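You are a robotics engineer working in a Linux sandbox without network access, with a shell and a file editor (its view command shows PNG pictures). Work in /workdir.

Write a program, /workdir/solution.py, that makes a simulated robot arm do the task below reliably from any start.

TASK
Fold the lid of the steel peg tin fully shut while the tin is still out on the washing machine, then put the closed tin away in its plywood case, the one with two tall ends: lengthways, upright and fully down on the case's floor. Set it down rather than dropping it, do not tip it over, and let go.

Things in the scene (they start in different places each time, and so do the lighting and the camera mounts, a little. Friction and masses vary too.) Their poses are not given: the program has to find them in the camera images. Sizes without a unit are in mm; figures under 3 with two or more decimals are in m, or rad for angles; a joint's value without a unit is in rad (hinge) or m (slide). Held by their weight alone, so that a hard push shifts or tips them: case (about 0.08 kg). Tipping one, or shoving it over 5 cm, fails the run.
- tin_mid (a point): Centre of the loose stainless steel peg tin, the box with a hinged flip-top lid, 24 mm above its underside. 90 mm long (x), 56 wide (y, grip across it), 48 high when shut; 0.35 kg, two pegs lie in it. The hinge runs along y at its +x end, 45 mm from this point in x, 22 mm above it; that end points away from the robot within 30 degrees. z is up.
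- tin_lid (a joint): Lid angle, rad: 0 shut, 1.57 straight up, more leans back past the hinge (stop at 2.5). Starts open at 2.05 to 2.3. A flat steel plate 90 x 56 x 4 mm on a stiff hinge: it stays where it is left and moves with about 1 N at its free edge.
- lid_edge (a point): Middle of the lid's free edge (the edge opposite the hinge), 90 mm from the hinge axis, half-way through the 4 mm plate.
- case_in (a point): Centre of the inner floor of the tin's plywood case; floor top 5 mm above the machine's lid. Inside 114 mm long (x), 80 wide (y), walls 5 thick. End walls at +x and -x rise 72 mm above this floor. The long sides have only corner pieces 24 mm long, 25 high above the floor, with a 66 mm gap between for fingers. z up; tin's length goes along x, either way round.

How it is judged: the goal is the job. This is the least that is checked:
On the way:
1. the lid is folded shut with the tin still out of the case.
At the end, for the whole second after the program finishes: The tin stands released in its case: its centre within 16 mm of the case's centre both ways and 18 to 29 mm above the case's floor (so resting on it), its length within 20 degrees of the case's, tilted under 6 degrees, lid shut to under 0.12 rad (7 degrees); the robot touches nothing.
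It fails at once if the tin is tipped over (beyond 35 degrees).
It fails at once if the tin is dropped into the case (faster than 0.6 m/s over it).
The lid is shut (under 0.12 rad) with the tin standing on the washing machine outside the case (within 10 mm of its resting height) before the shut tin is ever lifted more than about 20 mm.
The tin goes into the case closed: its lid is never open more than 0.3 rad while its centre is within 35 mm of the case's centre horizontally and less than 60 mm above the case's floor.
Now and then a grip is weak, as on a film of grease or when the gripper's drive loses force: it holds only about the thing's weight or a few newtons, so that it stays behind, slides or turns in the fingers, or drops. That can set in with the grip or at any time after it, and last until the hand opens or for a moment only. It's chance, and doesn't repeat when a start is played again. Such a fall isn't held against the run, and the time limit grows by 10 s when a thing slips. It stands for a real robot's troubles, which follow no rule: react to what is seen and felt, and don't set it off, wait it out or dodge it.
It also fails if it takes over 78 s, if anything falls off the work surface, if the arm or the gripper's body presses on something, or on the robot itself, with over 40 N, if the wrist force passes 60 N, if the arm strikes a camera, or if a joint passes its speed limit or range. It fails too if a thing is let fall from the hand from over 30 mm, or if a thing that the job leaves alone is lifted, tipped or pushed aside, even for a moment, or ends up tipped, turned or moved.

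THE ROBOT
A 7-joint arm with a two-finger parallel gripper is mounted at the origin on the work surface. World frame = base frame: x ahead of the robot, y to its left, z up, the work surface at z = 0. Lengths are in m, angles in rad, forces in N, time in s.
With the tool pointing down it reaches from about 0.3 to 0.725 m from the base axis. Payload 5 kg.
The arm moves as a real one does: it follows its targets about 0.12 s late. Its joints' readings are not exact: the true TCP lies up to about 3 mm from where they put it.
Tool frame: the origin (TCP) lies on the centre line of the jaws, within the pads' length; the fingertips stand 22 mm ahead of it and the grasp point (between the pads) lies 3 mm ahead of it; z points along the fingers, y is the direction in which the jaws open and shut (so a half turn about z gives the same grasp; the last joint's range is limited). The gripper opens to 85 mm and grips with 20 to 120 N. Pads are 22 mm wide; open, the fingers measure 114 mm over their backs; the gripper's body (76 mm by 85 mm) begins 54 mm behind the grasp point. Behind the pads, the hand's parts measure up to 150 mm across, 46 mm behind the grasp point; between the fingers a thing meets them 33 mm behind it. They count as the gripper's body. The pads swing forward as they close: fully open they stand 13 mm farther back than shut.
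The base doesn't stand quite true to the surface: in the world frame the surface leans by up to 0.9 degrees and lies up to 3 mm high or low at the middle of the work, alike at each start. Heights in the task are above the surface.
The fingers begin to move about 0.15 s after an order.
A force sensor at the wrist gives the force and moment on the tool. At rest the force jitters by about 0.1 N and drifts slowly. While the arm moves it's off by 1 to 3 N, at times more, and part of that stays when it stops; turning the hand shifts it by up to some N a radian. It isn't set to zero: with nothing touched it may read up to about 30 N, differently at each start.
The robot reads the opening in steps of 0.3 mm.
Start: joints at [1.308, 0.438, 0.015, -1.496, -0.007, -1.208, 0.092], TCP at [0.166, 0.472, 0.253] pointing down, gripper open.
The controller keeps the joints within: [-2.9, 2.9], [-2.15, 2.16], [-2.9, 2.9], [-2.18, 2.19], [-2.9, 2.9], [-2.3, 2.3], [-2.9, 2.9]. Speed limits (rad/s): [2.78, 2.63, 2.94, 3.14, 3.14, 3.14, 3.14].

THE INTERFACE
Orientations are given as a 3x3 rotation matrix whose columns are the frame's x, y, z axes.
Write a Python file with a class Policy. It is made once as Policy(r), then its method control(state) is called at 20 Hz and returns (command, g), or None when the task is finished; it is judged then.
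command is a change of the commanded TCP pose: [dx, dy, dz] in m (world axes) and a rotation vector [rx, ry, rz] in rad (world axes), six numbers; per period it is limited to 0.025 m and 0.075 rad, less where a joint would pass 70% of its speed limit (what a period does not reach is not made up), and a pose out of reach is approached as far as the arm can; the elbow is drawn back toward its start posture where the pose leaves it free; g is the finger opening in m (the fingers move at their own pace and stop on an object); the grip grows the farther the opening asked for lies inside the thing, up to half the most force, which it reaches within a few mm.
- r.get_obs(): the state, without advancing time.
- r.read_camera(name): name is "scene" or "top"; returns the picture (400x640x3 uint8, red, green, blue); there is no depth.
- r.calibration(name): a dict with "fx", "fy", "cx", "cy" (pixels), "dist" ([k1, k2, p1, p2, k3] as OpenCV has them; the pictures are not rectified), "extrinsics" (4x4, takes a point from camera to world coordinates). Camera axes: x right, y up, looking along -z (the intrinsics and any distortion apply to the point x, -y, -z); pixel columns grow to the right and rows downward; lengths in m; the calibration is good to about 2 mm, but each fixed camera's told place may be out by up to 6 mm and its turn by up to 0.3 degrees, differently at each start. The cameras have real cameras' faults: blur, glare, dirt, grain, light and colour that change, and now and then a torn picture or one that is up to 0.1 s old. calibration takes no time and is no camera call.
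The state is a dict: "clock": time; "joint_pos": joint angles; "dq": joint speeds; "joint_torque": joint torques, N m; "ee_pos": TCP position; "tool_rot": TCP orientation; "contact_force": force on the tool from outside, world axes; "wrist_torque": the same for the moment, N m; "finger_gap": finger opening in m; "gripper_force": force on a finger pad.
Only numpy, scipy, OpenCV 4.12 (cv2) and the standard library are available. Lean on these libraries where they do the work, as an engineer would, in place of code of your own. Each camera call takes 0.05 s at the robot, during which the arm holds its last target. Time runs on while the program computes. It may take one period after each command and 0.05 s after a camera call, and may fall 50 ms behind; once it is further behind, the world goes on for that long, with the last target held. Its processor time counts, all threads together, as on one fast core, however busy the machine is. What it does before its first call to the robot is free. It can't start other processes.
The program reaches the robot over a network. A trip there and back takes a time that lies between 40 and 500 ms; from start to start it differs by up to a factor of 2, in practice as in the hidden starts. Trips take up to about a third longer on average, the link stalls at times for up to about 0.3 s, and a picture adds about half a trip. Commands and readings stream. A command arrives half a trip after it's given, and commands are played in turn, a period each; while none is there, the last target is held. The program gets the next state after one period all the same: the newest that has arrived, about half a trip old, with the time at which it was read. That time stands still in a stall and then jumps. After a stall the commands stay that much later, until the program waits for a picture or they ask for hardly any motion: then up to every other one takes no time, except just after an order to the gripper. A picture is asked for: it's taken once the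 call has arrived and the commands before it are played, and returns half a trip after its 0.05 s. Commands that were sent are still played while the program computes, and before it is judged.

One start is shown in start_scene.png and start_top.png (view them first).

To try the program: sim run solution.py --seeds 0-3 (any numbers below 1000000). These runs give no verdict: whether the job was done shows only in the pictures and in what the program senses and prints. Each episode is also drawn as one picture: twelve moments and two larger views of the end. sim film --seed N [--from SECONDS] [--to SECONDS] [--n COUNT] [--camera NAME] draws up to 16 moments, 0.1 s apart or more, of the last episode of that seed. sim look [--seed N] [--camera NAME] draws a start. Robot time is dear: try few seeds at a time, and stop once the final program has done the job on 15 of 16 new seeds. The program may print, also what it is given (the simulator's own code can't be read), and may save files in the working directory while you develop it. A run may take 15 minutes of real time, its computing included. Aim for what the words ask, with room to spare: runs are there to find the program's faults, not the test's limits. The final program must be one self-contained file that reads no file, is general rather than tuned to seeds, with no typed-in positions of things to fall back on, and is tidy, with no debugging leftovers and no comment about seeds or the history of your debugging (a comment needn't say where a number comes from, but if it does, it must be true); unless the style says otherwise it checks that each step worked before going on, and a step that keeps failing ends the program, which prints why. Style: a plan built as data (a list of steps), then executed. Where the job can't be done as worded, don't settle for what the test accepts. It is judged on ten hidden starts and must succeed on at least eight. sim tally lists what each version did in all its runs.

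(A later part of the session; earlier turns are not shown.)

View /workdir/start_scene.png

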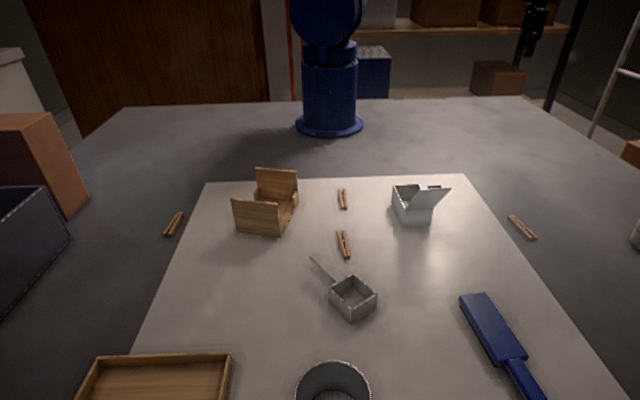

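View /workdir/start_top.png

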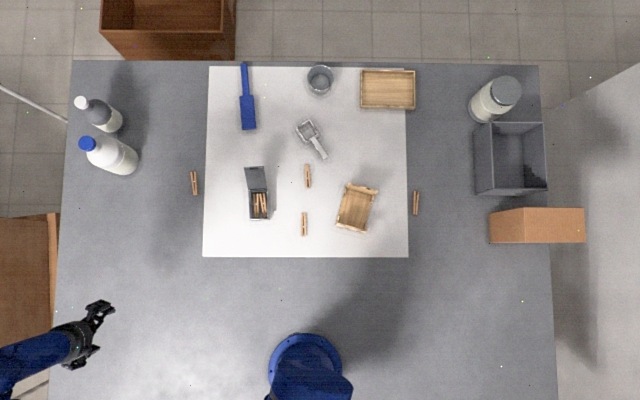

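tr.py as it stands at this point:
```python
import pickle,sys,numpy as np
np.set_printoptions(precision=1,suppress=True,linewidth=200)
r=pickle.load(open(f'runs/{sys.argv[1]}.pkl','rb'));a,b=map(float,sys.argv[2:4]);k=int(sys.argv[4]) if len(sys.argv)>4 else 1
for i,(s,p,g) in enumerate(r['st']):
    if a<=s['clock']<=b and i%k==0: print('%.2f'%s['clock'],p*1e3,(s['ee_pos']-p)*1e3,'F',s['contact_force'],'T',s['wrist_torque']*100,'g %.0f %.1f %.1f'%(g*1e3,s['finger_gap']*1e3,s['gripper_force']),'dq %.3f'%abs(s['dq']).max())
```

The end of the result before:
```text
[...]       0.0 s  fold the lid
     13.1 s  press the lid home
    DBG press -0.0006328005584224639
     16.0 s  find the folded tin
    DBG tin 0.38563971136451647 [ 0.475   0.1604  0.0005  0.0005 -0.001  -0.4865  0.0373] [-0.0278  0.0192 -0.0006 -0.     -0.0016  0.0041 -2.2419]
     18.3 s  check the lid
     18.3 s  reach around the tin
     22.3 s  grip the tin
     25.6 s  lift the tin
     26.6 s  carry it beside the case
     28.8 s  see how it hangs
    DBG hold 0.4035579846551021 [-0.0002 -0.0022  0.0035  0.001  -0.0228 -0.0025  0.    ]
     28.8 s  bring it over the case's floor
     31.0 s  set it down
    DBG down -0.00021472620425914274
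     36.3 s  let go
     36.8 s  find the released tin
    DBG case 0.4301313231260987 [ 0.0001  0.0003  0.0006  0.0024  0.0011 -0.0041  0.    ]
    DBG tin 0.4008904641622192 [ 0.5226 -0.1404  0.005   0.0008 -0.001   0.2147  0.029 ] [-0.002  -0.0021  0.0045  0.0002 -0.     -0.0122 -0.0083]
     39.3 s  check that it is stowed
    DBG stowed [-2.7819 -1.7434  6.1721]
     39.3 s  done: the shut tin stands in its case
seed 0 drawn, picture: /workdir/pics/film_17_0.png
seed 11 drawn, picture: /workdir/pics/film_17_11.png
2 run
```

```bash
cd /workdir; sim film --seed 11 --from 9 --to 14 --n 12; sim film --seed 0 --from 9 --to 14 --n 12 --camera top;  python3 tr.py 3621853 9 13 2; echo; python3 tr.py 3728962 9.4 13 2;echo; python3 tr.py 3728962 14.8 16.2 2; python3 tr.py 3728962 22.3 26 2;  python3 tr.py 3728962 35.5 36.6
```

View /workdir/pics/film_17_11.png

```text
picture: /workdir/pics/part_0_11.png
picture: /workdir/pics/part_1_0.png
9.01 [568.3  99.5 120.8] [-0.7  0.  -2. ] F [-5.9  4.3 -3.6] T [-0.7  1.8  3.1] g 16 16.0 0.0 dq 0.074
9.11 [568.3  99.5 120.8] [-1.  -0.2 -3.2] F [-6.   4.4 -3.7] T [-2.6  2.8  4.1] g 16 16.0 0.0 dq 0.073
9.21 [568.3  99.5 120.8] [-1.  -0.1 -2.6] F [-5.5  3.9 -3.4] T [-0.5  3.4  4.2] g 16 16.0 0.0 dq 0.072
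9.31 [568.   99.6 120.8] [ 0.  -0.  -0.8] F [-6.   5.  -3.5] T [-3.2  1.8  3.6] g 16 16.0 0.0 dq 0.066
9.41 [567.1 100.1 120.8] [ 1.4 -0.3  0.3] F [-6.   4.9 -3.6] T [-2.5  3.1  3.3] g 16 16.0 0.0 dq 0.063
9.51 [565.5 100.9 120.8] [ 2.5 -0.9  0.5] F [-5.6  4.6 -3.8] T [-0.8  2.3  2.3] g 16 16.0 0.0 dq 0.058
9.61 [563.4 102.  120.8] [ 3.4 -1.5  0.3] F [-5.9  4.7 -3.6] T [-1.1  1.6  4.6] g 16 16.0 0.0 dq 0.070
9.71 [560.7 103.3 120.8] [ 4.4 -2.1  0.2] F [-5.9  4.6 -3.9] T [-2.2  2.2  3.2] g 16 16.0 0.0 dq 0.086
9.81 [557.4 105.  120.8] [ 5.6 -3.2  0.4] F [-5.5  4.2 -3.4] T [-1.1  2.2  3. ] g 16 16.0 0.0 dq 0.105
9.91 [553.6 106.9 120.8] [ 6.9 -4.9  0.5] F [-6.1  4.4 -3.7] T [-1.1  2.   4.6] g 16 16.0 0.0 dq 0.124
10.01 [549.9 108.8 122.8] [ 7.5 -6.3 -1.4] F [-5.5  4.7 -3.7] T [-2.2  1.6  5.1] g 16 16.0 0.0 dq 0.139
10.11 [545.9 110.9 125.7] [ 7.4 -5.8 -4. ] F [-4.9  4.8 -3.9] T [-3.4 -1.8  4.8] g 16 16.0 0.1 dq 0.135
10.21 [541.4 113.1 128.6] [ 7.6 -4.7 -5. ] F [-5.1  4.  -5.1] T [-6.7 -5.8  3.7] g 16 16.0 0.2 dq 0.113
10.31 [536.3 115.7 131.4] [ 8.8 -4.3 -4.5] F [-4.9  4.1 -4.3] T [-3.7 -6.   5.6] g 16 16.0 0.2 dq 0.124
10.41 [530.8 118.5 133.8] [ 9.9 -4.5 -3.8] F [-5.5  4.2 -4. ] T [-5.8 -5.1  3. ] g 16 16.0 0.2 dq 0.145
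10.51 [524.8 121.5 135.9] [10.6 -5.  -3.2] F [-4.6  4.8 -4.1] T [-5.8 -7.4  3.5] g 16 16.0 0.2 dq 0.159
10.61 [518.5 124.8 137.5] [11.3 -5.3 -2.5] F [-5.4  4.6 -3.9] T [-7.6 -8.2  3.6] g 16 16.0 0.3 dq 0.168
10.71 [511.8 128.1 138.5] [11.8 -5.3 -1.6] F [-5.7  4.8 -4.1] T [-7.4 -7.2  3.3] g 16 16.0 0.3 dq 0.182
10.81 [505.  131.6 138.9] [12.2 -5.  -0.7] F [-5.7  4.5 -4.3] T [-8.1 -7.5  3.3] g 16 16.0 0.3 dq 0.195
10.91 [498.  135.1 138.7] [12.4 -4.5  0.3] F [-5.6  4.9 -4.4] T [-6.7 -7.1  3.7] g 16 16.0 0.3 dq 0.201
11.01 [491.1 138.7 137.7] [12.4 -4.   1.4] F [-5.7  4.6 -4.2] T [-7.3 -4.9  3. ] g 16 16.0 0.3 dq 0.207
11.11 [484.3 142.1 135.9] [12.2 -3.3  2.8] F [-5.8  4.4 -3.2] T [-7.2 -7.7  2.5] g 16 16.0 0.3 dq 0.208
11.21 [477.8 145.4 133.3] [11.9 -3.1  4.3] F [-5.2  4.3 -2.9] T [-2.2 -7.4  3.1] g 16 16.0 0.3 dq 0.211
11.31 [471.7 148.5 130. ] [11.6 -4.5  5.9] F [-4.9  4.3 -3.1] T [-5.5 -7.8  2.2] g 16 16.0 0.3 dq 0.208
11.41 [466.1 151.4 126.1] [11.1 -5.4  7.3] F [-5.5  4.1 -2.7] T [ -8.2 -10.4   3.5] g 16 16.0 0.4 dq 0.201
11.51 [461.  154.  121.8] [ 9.9 -4.6  8.1] F [-5.3  4.7 -3. ] T [-5.7 -7.3  2.9] g 16 16.0 0.3 dq 0.191
11.61 [456.6 156.2 117.1] [ 8.7 -3.9  8.6] F [-5.1  4.3 -3.4] T [-4.3 -7.8  2.1] g 16 16.0 0.3 dq 0.179
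11.71 [452.8 158.2 112.2] [ 7.5 -3.2  9.1] F [-4.6  4.2 -3.3] T [-7.2 -6.5  4. ] g 16 16.0 0.3 dq 0.173
11.81 [449.5 159.8 107.4] [ 6.8 -2.7 10.1] F [-4.7  4.  -2.7] T [-6.2 -6.2  3.6] g 16 16.0 0.3 dq 0.168
11.91 [446.9 161.2 102.6] [ 6.3 -1.9 11.4] F [-6.   4.2 -2.7] T [-6.7 -4.2  3.7] g 16 16.0 0.3 dq 0.162
12.01 [444.8 162.3  98.1] [ 6.2 -1.4 12.6] F [-3.4  3.7  3.3] T [-12.4 -28.7   2.3] g 16 16.0 0.0 dq 0.166
12.11 [443.1 163.1  93.9] [ 5.2 -1.4 11.5] F [-4.8  4.4 -0.3] T [ -4.3 -12.5   1.5] g 16 16.0 0.0 dq 0.140
12.21 [441.9 163.7  90.2] [ 3.5 -1.8  9.1] F [-5.1  4.6 -2.3] T [-3.5 -7.9  3.4] g 16 16.0 0.0 dq 0.128
12.31 [441.  164.2  87. ] [ 2.4 -2.4  7.1] F [-5.2  3.8 -2.7] T [-3.9 -8.7  3.5] g 16 16.0 0.0 dq 0.114
12.41 [440.4 164.5  84.4] [ 1.9 -2.7  6. ] F [-5.1  4.6 -2.2] T [ -6.9 -10.    0.7] g 16 16.0 0.0 dq 0.096
12.51 [440.  164.8  82.4] [ 1.8 -3.   5.2] F [-5.7  3.9 -2.6] T [-3.5 -5.9  3.7] g 16 16.0 0.0 dq 0.076
12.61 [439.7 164.9  81. ] [ 1.4 -2.3  4. ] F [-5.1  3.8 -2.5] T [-8.  -8.4  3.4] g 16 16.0 0.0 dq 0.060
12.71 [439.6 165.   80.4] [ 0.7 -0.7  2.5] F [-5.2  4.2 -3.2] T [-6.1 -6.2  4.6] g 16 16.0 0.0 dq 0.043
12.81 [439.6 165.   80.3] [0.1 0.1 1.2] F [-5.4  4.3 -3.3] T [-6.7 -3.7  4.1] g 16 16.0 0.0 dq 0.024
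12.91 [439.6 165.   80.3] [-0.1  0.4  0.6] F [-5.7  4.4 -3.3] T [-6.3 -4.5  4.3] g 16 16.0 0.0 dq 0.009

9.45 [619.3  78.9 120. ] [ 1.8 -0.6  0.3] F [  6.7   0.5 -10.5] T [ -7.2 -15.1  -2.6] g 16 16.0 0.0 dq 0.058
9.57 [617.6  79.8 120. ] [ 2.7 -1.1  0.3] F [  6.9   0.4 -10.7] T [ -6.6 -15.1  -4.3] g 16 16.0 0.0 dq 0.062
9.68 [615.3  81.1 120. ] [ 3.9 -1.7  0.4] F [  6.8   0.  -10.2] T [ -6.  -15.9  -4. ] g 16 16.0 0.0 dq 0.068
9.77 [612.5  82.6 120. ] [ 5.4 -2.8  0.5] F [  6.6   0.6 -10.4] T [ -6.7 -13.3  -3.5] g 16 16.0 0.0 dq 0.093
9.87 [609.1  84.4 120. ] [ 6.4 -4.   0.4] F [  6.6   0.4 -10.7] T [ -6.3 -15.3  -4.2] g 16 16.0 0.0 dq 0.120
9.97 [605.3  86.4 120. ] [ 7.4 -5.9  0.4] F [  6.1   0.7 -10.6] T [ -6.4 -15.   -4.1] g 16 16.0 0.0 dq 0.137
10.07 [602.   88.2 123.1] [ 7.8 -6.9 -2.5] F [  6.9   0.6 -10.9] T [ -6.5 -16.2  -5. ] g 16 16.0 0.0 dq 0.154
10.17 [598.2  90.2 126.2] [ 7.6 -6.2 -5.3] F [  6.3   1.1 -10.9] T [ -6.5 -16.7  -6. ] g 16 16.0 0.0 dq 0.143
10.28 [593.8  92.5 129.4] [ 7.9 -5.  -5.9] F [  6.6  -0.4 -10.9] T [-12.9 -25.5  -4.9] g 16 16.0 0.3 dq 0.117
10.38 [589.   95.1 132.4] [ 9.3 -4.6 -5.4] F [  7.2  -0.1 -11.3] T [-11.3 -23.9  -3.1] g 16 16.0 0.2 dq 0.133
10.47 [583.7  97.9 135.1] [10.3 -5.  -4.8] F [  7.7  -0.  -10.5] T [-14.  -24.6  -3.9] g 16 16.0 0.3 dq 0.155
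10.57 [577.9 101.  137.5] [11.1 -5.5 -4.2] F [  7.2  -0.3 -10.3] T [-12.7 -25.1  -4. ] g 16 16.0 0.3 dq 0.168
10.68 [571.8 104.3 139.4] [11.9 -5.6 -3.6] F [ 7.5 -0.3 -9.7] T [-13.6 -23.   -3.9] g 16 16.0 0.3 dq 0.182
10.78 [565.4 107.7 140.7] [12.6 -5.4 -2.7] F [  6.7  -0.6 -10.2] T [-14.9 -26.1  -2.6] g 16 16.0 0.3 dq 0.195
10.88 [558.7 111.3 141.5] [13.1 -5.  -1.7] F [  7.1  -0.5 -10.3] T [-15.  -26.8  -3.5] g 16 16.0 0.4 dq 0.209
10.97 [551.9 114.9 141.7] [14.1 -4.8 -0.7] F [  7.7   0.2 -10.1] T [-16.9 -28.6  -4.1] g 16 16.0 0.4 dq 0.218
11.07 [545.1 118.5 141.3] [14.1 -4.4  0.5] F [  7.9   0.3 -10.3] T [-12.7 -25.3  -4.7] g 16 16.0 0.4 dq 0.224
11.18 [538.4 122.2 140. ] [13.4 -5.7  2.1] F [  6.5   0.2 -10.2] T [-14.5 -26.5  -1.4] g 16 16.0 0.4 dq 0.229
11.28 [531.8 125.6 137.9] [13.3 -6.5  3.9] F [ 6.9  0.1 -9.2] T [-12.9 -26.7  -4.1] g 16 16.0 0.4 dq 0.231
11.38 [525.6 129.  135.1] [12.8 -6.2  5.4] F [ 7.4 -0.5 -9.7] T [-12.3 -26.8  -4.5] g 16 16.0 0.4 dq 0.229
11.47 [519.8 132.1 131.6] [11.9 -5.6  6.7] F [  7.5   0.  -11.1] T [ -9.9 -24.9  -4.4] g 16 16.0 0.3 dq 0.224
11.57 [514.5 134.9 127.7] [11.  -5.2  7.8] F [ 7.3  0.2 -9.6] T [-10.  -24.5  -4.8] g 16 16.0 0.3 dq 0.215
11.68 [509.8 137.4 123.3] [10.  -4.8  8.6] F [ 7.2 -0.6 -9.1] T [-12.5 -27.3  -5. ] g 16 16.0 0.4 dq 0.201
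11.78 [505.6 139.6 118.7] [ 8.9 -4.3  9.3] F [ 7.2 -0.3 -9.1] T [ -8.6 -25.5  -5.6] g 16 16.0 0.4 dq 0.188
11.87 [502.1 141.5 113.9] [ 8.1 -3.8 10.1] F [ 6.4 -0.1 -9.4] T [ -9.2 -25.7  -4.1] g 16 16.0 0.4 dq 0.171
11.97 [499.1 143.1 109.2] [ 6.7 -3.  10.1] F [ 7.4 -0.3 -9.7] T [-10.3 -22.2  -2.6] g 16 16.0 0.4 dq 0.164
12.07 [496.6 144.5 104.6] [ 5.9 -2.3 10.9] F [ 7.2  0.5 -9.6] T [-11.1 -21.1  -5.4] g 16 16.0 0.4 dq 0.156
12.18 [494.7 145.5 100.2] [ 5.5 -1.6 12. ] F [ 7.   0.  -9.8] T [-11.6 -15.6  -3.2] g 16 16.0 0.4 dq 0.147
12.28 [493.2 146.3  96.2] [ 5.1 -0.9 12.5] F [ 6.7  0.9 -9.2] T [ -6.  -17.5  -2.7] g 16 16.0 0.4 dq 0.135
12.37 [492.  146.9  92.7] [ 4.2 -0.7 11.3] F [ 7.   1.  -9.7] T [ -3.4 -16.7  -4.8] g 16 16.0 0.4 dq 0.122
12.47 [491.2 147.4  89.6] [ 2.6 -0.7  8.2] F [ 6.3  1.2 -8.8] T [ -1.6 -18.4  -4.6] g 16 16.0 0.4 dq 0.105
12.57 [490.6 147.7  87.1] [ 1.7 -0.8  6.2] F [ 6.7  1.4 -9.3] T [  2.4 -15.9  -6.6] g 16 16.0 0.4 dq 0.089
12.68 [490.2 147.9  85.2] [ 1.1 -0.9  4.9] F [ 6.4  0.6 -9.5] T [  0.2 -12.5  -4.7] g 16 16.0 0.4 dq 0.071
12.78 [490.  148.   83.9] [ 0.9 -0.9  3.8] F [ 6.4  1.  -9.6] T [  1.8 -10.9  -4.5] g 16 16.0 0.4 dq 0.059
12.88 [489.8 148.1  83.3] [ 0.7 -1.   2.7] F [ 6.3  1.1 -9.2] T [  3.3 -12.1  -4. ] g 16 16.0 0.4 dq 0.041
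12.97 [489.8 148.1  83.2] [ 0.5 -1.1  1.6] F [ 6.8  0.7 -9. ] T [  6.4 -12.9  -5.9] g 16 16.0 0.4 dq 0.025

14.87 [489.8 148.1  73.4] [0.1 0.3 1.3] F [ 5.8  1.  -9.7] T [ 5.2 -1.5 -3.4] g 16 16.0 0.4 dq 0.010
14.97 [489.8 148.1  73. ] [0.1 0.3 1.3] F [ 5.9  1.1 -9.5] T [ 4.2 -1.7 -3.4] g 16 16.0 0.4 dq 0.008
15.07 [489.8 148.1  72.6] [0.1 0.3 1.3] F [ 5.8  1.1 -9.4] T [ 4.3  0.8 -2.7] g 16 16.0 0.4 dq 0.008
15.17 [489.8 148.1  72.2] [0.2 0.3 1.3] F [ 5.6  1.1 -9.4] T [ 3.  -1.7 -2. ] g 16 16.0 0.4 dq 0.008
15.28 [489.8 148.1  71.8] [0.1 0.3 1.3] F [ 5.9  0.9 -9.4] T [ 6.3  2.3 -2.4] g 16 16.0 0.4 dq 0.009
15.38 [489.8 148.1  71.4] [0.1 0.3 1.3] F [ 6.   0.8 -9.4] T [ 2.6 -0.9 -2.2] g 16 16.0 0.4 dq 0.010
15.47 [489.8 148.1  71. ] [0.2 0.3 1.3] F [ 5.9  0.8 -9.5] T [ 1.1  0.2 -3.7] g 16 16.0 0.4 dq 0.008
15.57 [489.8 148.1  70.6] [0.1 0.3 1.3] F [ 5.8  0.6 -9.2] T [ 5.3  0.4 -3.8] g 16 16.0 0.4 dq 0.010
15.68 [489.8 148.1  70.2] [0.2 0.3 1.3] F [ 6.3  0.8 -9.4] T [ 3.2 -1.  -2.6] g 16 16.0 0.5 dq 0.008
15.78 [489.8 148.1  69.8] [0.2 0.3 1.4] F [ 4.6  1.5 -1.9] T [20.9 21.4 -2.1] g 16 16.0 4.4 dq 0.003
15.88 [489.8 148.1  71.1] [ 0.2  0.4 -0.1] F [2.8 1.4 3.9] T [27.8 52.5  0.1] g 16 16.0 7.1 dq 0.002
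15.97 [489.8 148.1  71.1] [ 0.3  0.3 -0.1] F [3.  1.8 4.6] T [29.2 47.3  0.7] g 16 16.0 7.5 dq 0.003
16.07 [489.8 148.1  72.1] [ 0.3  0.3 -1.1] F [2.9 1.5 5. ] T [29.2 47.6 -0.4] g 16 16.0 7.7 dq 0.003
16.18 [489.8 148.1  79.3] [ 0.4  0.4 -8.3] F [2.8 1.4 5.4] T [27.  51.5  0.6] g 16 16.0 7.9 dq 0.002
22.39 [475.  160.4  30.5] [ 0.3 -0.   0.4] F [  6.6   0.6 -10.4] T [ -4.6 -14.7  -4.3] g 60 84.9 0.0 dq 0.002
22.49 [475.  160.4  30.5] [ 0.3 -0.   0.4] F [  6.7   0.7 -10.5] T [ -5.4 -15.1  -6.7] g 60 84.9 0.0 dq 0.003
22.59 [475.  160.4  30.5] [0.2 0.1 0.3] F [  6.5   0.8 -10.1] T [ -5.1 -13.8  -3.9] g 60 80.7 0.0 dq 0.022
22.68 [475.  160.4  30.5] [0.1 0.3 0.3] F [  6.8   0.6 -10.4] T [ -6.8 -17.3  -4.3] g 60 68.1 0.0 dq 0.001
22.79 [475.  160.4  30.5] [0.1 0.3 0.3] F [  6.7   0.7 -10.5] T [ -5.5 -15.8  -4.4] g 60 60.1 0.0 dq 0.002
22.89 [475.  160.4  30.5] [0.1 0.3 0.3] F [  6.8   0.8 -10.2] T [ -6.5 -15.5  -4.2] g 60 60.1 0.0 dq 0.003
22.98 [475.  160.4  30.5] [0.  0.4 0.3] F [  6.7   0.6 -10.4] T [ -5.9 -14.4  -3.7] g 59 60.1 0.0 dq 0.004
23.09 [475.  160.4  30.5] [-0.   0.4  0.2] F [  6.8   0.6 -10.4] T [ -4.6 -15.9  -4.7] g 59 59.8 0.0 dq 0.003
23.19 [475.  160.4  30.5] [-0.   0.4  0.3] F [  6.6   0.5 -10.2] T [ -5.8 -14.3  -4.8] g 59 59.5 0.0 dq 0.002
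23.28 [475.  160.4  30.5] [-0.   0.5  0.2] F [  6.6   0.5 -10.3] T [ -5.2 -14.6  -5.5] g 58 58.9 0.0 dq 0.002
23.39 [475.  160.4  30.5] [-0.   0.5  0.2] F [  6.6   0.7 -10.5] T [ -4.  -16.   -5.5] g 58 58.6 0.0 dq 0.002
23.49 [475.  160.4  30.5] [-0.   0.5  0.3] F [  6.9   0.8 -10.3] T [ -5.9 -15.2  -3.1] g 57 58.3 0.0 dq 0.002
23.58 [475.  160.4  30.5] [-0.1  0.5  0.3] F [  6.8   0.7 -10.6] T [ -6.  -16.1  -3.3] g 57 57.8 0.0 dq 0.002
23.69 [475.  160.4  30.5] [-0.1  0.5  0.2] F [  6.5   0.5 -10.4] T [ -6.5 -16.   -5.4] g 57 57.5 0.0 dq 0.001
23.79 [475.  160.4  30.5] [-0.1  0.6  0.2] F [ 7.   1.3 -9.5] T [ 11.1 -25.3  -5.2] g 56 56.9 0.4 dq 0.002
23.88 [475.  160.4  30.6] [-0.1  0.5  0.1] F [ 7.1  1.2 -9.8] T [  7.7 -24.8  -3.5] g 56 56.6 0.4 dq 0.002
23.99 [475.  160.4  30.8] [-0.1  0.6 -0. ] F [ 6.3  1.1 -5.8] T [ 15.8 -15.6  -0.3] g 55 56.3 3.3 dq 0.002
24.08 [475.  160.4  31. ] [-0.1  0.5 -0.2] F [3.5 0.7 4.8] T [28.5 22.1  6.8] g 55 56.1 11.8 dq 0.003
24.18 [475.  160.4  31.2] [-0.1  0.6 -0.4] F [ 0.5  0.4 15.8] T [34.3 59.3  8.2] g 55 55.8 22.4 dq 0.002
24.28 [475.  160.4  31.4] [ 0.   0.6 -0.5] F [-0.1  0.3 24.4] T [42.8 67.6 -2. ] g 54 55.8 34.5 dq 0.003
24.38 [475.  160.4  31.6] [-0.   0.6 -0.7] F [-2.8 -0.3 33.4] T [ 47.7 103.7   3.1] g 54 55.5 47.4 dq 0.002
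24.48 [475.  160.4  31.8] [ 0.   0.6 -0.9] F [-3.8 -0.  37. ] T [ 55.4 122.4   4.2] g 53 55.5 53.7 dq 0.002
24.59 [475.  160.4  32. ] [-0.   0.6 -1.1] F [-3.8 -0.1 37.6] T [ 55.4 122.7   4.2] g 53 55.5 53.7 dq 0.001
24.69 [475.  160.4  32.2] [ 0.   0.6 -1.3] F [-3.9 -0.2 37.3] T [ 53.8 122.9   3.7] g 53 55.5 53.7 dq 0.002
24.79 [475.  160.4  32.4] [ 0.   0.6 -1.5] F [-3.9 -0.3 37.3] T [ 55.2 121.2   4.1] g 52 55.5 53.7 dq 0.001
24.88 [475.  160.4  32.6] [-0.   0.6 -1.7] F [-3.8 -0.1 37.5] T [ 53.5 121.7   5.3] g 52 55.5 53.7 dq 0.001
24.99 [475.  160.4  32.8] [ 0.   0.6 -1.9] F [-4.  -0.2 37.3] T [ 53.8 122.    3.1] g 51 55.5 53.7 dq 0.002
25.09 [475.  160.4  33. ] [ 0.   0.6 -2.1] F [-3.9 -0.1 37.2] T [ 54.8 121.7   5.2] g 51 55.5 53.7 dq 0.002
25.19 [475.  160.4  33.2] [-0.   0.6 -2.3] F [-3.9 -0.1 37.3] T [ 53.3 122.1   4. ] g 51 55.5 53.7 dq 0.001
25.28 [475.  160.4  33.4] [ 0.   0.6 -2.5] F [-3.9 -0.3 37.5] T [ 54.  122.9   4.7] g 50 55.5 53.7 dq 0.002
25.39 [475.  160.4  33.4] [ 0.   0.6 -2.5] F [-3.9 -0.2 37.3] T [ 52.9 121.7   5.4] g 50 55.5 53.7 dq 0.001
25.48 [475.  160.4  33.4] [-0.   0.6 -2.5] F [-4.  -0.1 37.4] T [ 55.5 122.2   2.7] g 50 55.5 53.7 dq 0.001
25.59 [475.  160.4  33.4] [-0.   0.6 -2.5] F [-3.8 -0.1 37.5] T [ 54.4 121.4   4. ] g 50 55.5 53.7 dq 0.002
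25.69 [475.  160.4  35.8] [-0.   0.6 -4.8] F [-3.9 -0.1 37.5] T [ 54.  121.3   4.7] g 50 55.5 53.7 dq 0.003
25.79 [475.  160.4  42.4] [  0.1   0.7 -11.2] F [  6.7   0.2 -11.7] T [ -6.5 -16.8  -4.8] g 50 55.5 63.3 dq 0.009
25.89 [475.  160.4  52.2] [ -1.5   0.2 -19.3] F [  6.7   1.  -14.7] T [ -6.6 -17.4  -4.9] g 50 55.5 63.8 dq 0.180
25.99 [475.  160.4  63.9] [ -3.9  -0.6 -23.9] F [  5.2   0.6 -14.6] T [ -5.5 -11.7  -3.1] g 50 55.5 63.8 dq 0.225
35.52 [ 524.9 -138.4   33.9] [-0.6  0.5  1.4] F [  6.6   3.6 -13.6] T [  2.8 -24.3  -8.1] g 50 55.5 63.9 dq 0.009
35.57 [ 524.9 -138.4   33.7] [-0.6  0.5  1.5] F [  6.7   3.5 -13.5] T [  1.3 -22.   -7.8] g 50 55.5 63.9 dq 0.010
35.62 [ 524.9 -138.4   33.5] [-0.7  0.4  1.4] F [  6.5   3.6 -13.6] T [  3.9 -24.1  -6.7] g 50 55.5 63.9 dq 0.007
35.66 [ 524.9 -138.4   33.3] [-0.7  0.4  1.5] F [  6.8   3.7 -13.6] T [  2.  -22.4  -6.2] g 50 55.5 63.9 dq 0.008
35.72 [ 524.9 -138.4   33.1] [-0.7  0.4  1.4] F [  6.5   3.7 -13.7] T [  1.8 -23.4  -7.8] g 50 55.5 63.9 dq 0.009
35.77 [ 524.9 -138.4   32.9] [-0.7  0.5  1.5] F [  6.6   3.6 -13.7] T [  4.4 -23.3  -6.2] g 50 55.5 63.9 dq 0.008
35.82 [ 524.9 -138.4   32.7] [-0.7  0.5  1.4] F [  6.5   3.7 -13.7] T [  3.1 -21.   -6. ] g 50 55.5 63.9 dq 0.009
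35.86 [ 524.9 -138.4   32.5] [-0.7  0.4  1.4] F [  6.4   3.7 -13.6] T [  2.3 -21.1  -6.3] g 50 55.5 63.9 dq 0.008
35.91 [ 524.9 -138.4   32.3] [-0.7  0.4  1.5] F [  6.5   3.5 -13.7] T [  2.3 -23.7  -5.7] g 50 55.5 63.9 dq 0.009
35.97 [ 524.9 -138.4   32.1] [-0.7  0.5  1.4] F [  6.6   3.6 -13.4] T [  4.1 -23.8  -7.3] g 50 55.5 63.9 dq 0.008
36.01 [ 524.9 -138.4   31.9] [-0.8  0.5  1.4] F [  6.6   3.8 -13.3] T [  3.3 -22.6  -5.8] g 50 55.5 63.9 dq 0.008
36.07 [ 524.9 -138.4   31.7] [-0.8  0.5  1.4] F [ 5.2  4.9 -6. ] T [ 16.7 -20.8  -3.8] g 50 55.5 64.8 dq 0.006
36.12 [ 524.9 -138.4   33.1] [-0.8  0.4 -0. ] F [ 3.8  4.8 -3.1] T [18.6 -6.6 -4.4] g 50 55.5 65.3 dq 0.011
36.16 [ 524.9 -138.4   33.1] [-0.5  0.3  0. ] F [ 5.   4.4 -7.3] T [  9.7 -16.5  -2.9] g 50 55.5 64.7 dq 0.011
36.22 [ 524.9 -138.4   33.1] [-0.4  0.3 -0. ] F [ 3.9  4.6 -3.2] T [14.4 -7.4 -3.4] g 50 55.5 65.0 dq 0.006
36.27 [ 524.9 -138.4   33.1] [-0.4  0.2 -0.1] F [1.4 6.8 8.2] T [46.1 26.3 -3.8] g 50 55.5 66.4 dq 0.007
36.31 [ 524.9 -138.4   33.1] [-0.3  0.1 -0.1] F [1.2 6.7 9.3] T [49.2 30.7 -5.1] g 50 55.5 66.6 dq 0.005
36.37 [ 524.9 -138.4   33.1] [-0.3  0.1 -0.1] F [2.8 5.4 1.3] T [27.5  7.1 -3.5] g 85 55.5 65.7 dq 0.005
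36.42 [ 524.9 -138.4   33.1] [-0.2  0.1 -0. ] F [ 3.3  4.9 -1.3] T [17.3 -1.3 -6.1] g 85 55.5 65.4 dq 0.005
36.47 [ 524.9 -138.4   33.1] [-0.3  0.1 -0.1] F [ 4.1  4.4 -3.2] T [ 9.7 -7.7 -4.5] g 85 55.5 65.1 dq 0.004
36.52 [ 524.9 -138.4   33.1] [-0.2  0.1 -0. ] F [ 4.7  4.  -5.1] T [ 6.4 -9.  -4.8] g 85 55.5 64.9 dq 0.004
36.57 [ 524.9 -138.4   33.1] [-0.2  0.1  0. ] F [ 4.9  4.  -6.2] T [  1.2 -14.5  -6.3] g 85 55.5 64.8 dq 0.004
```

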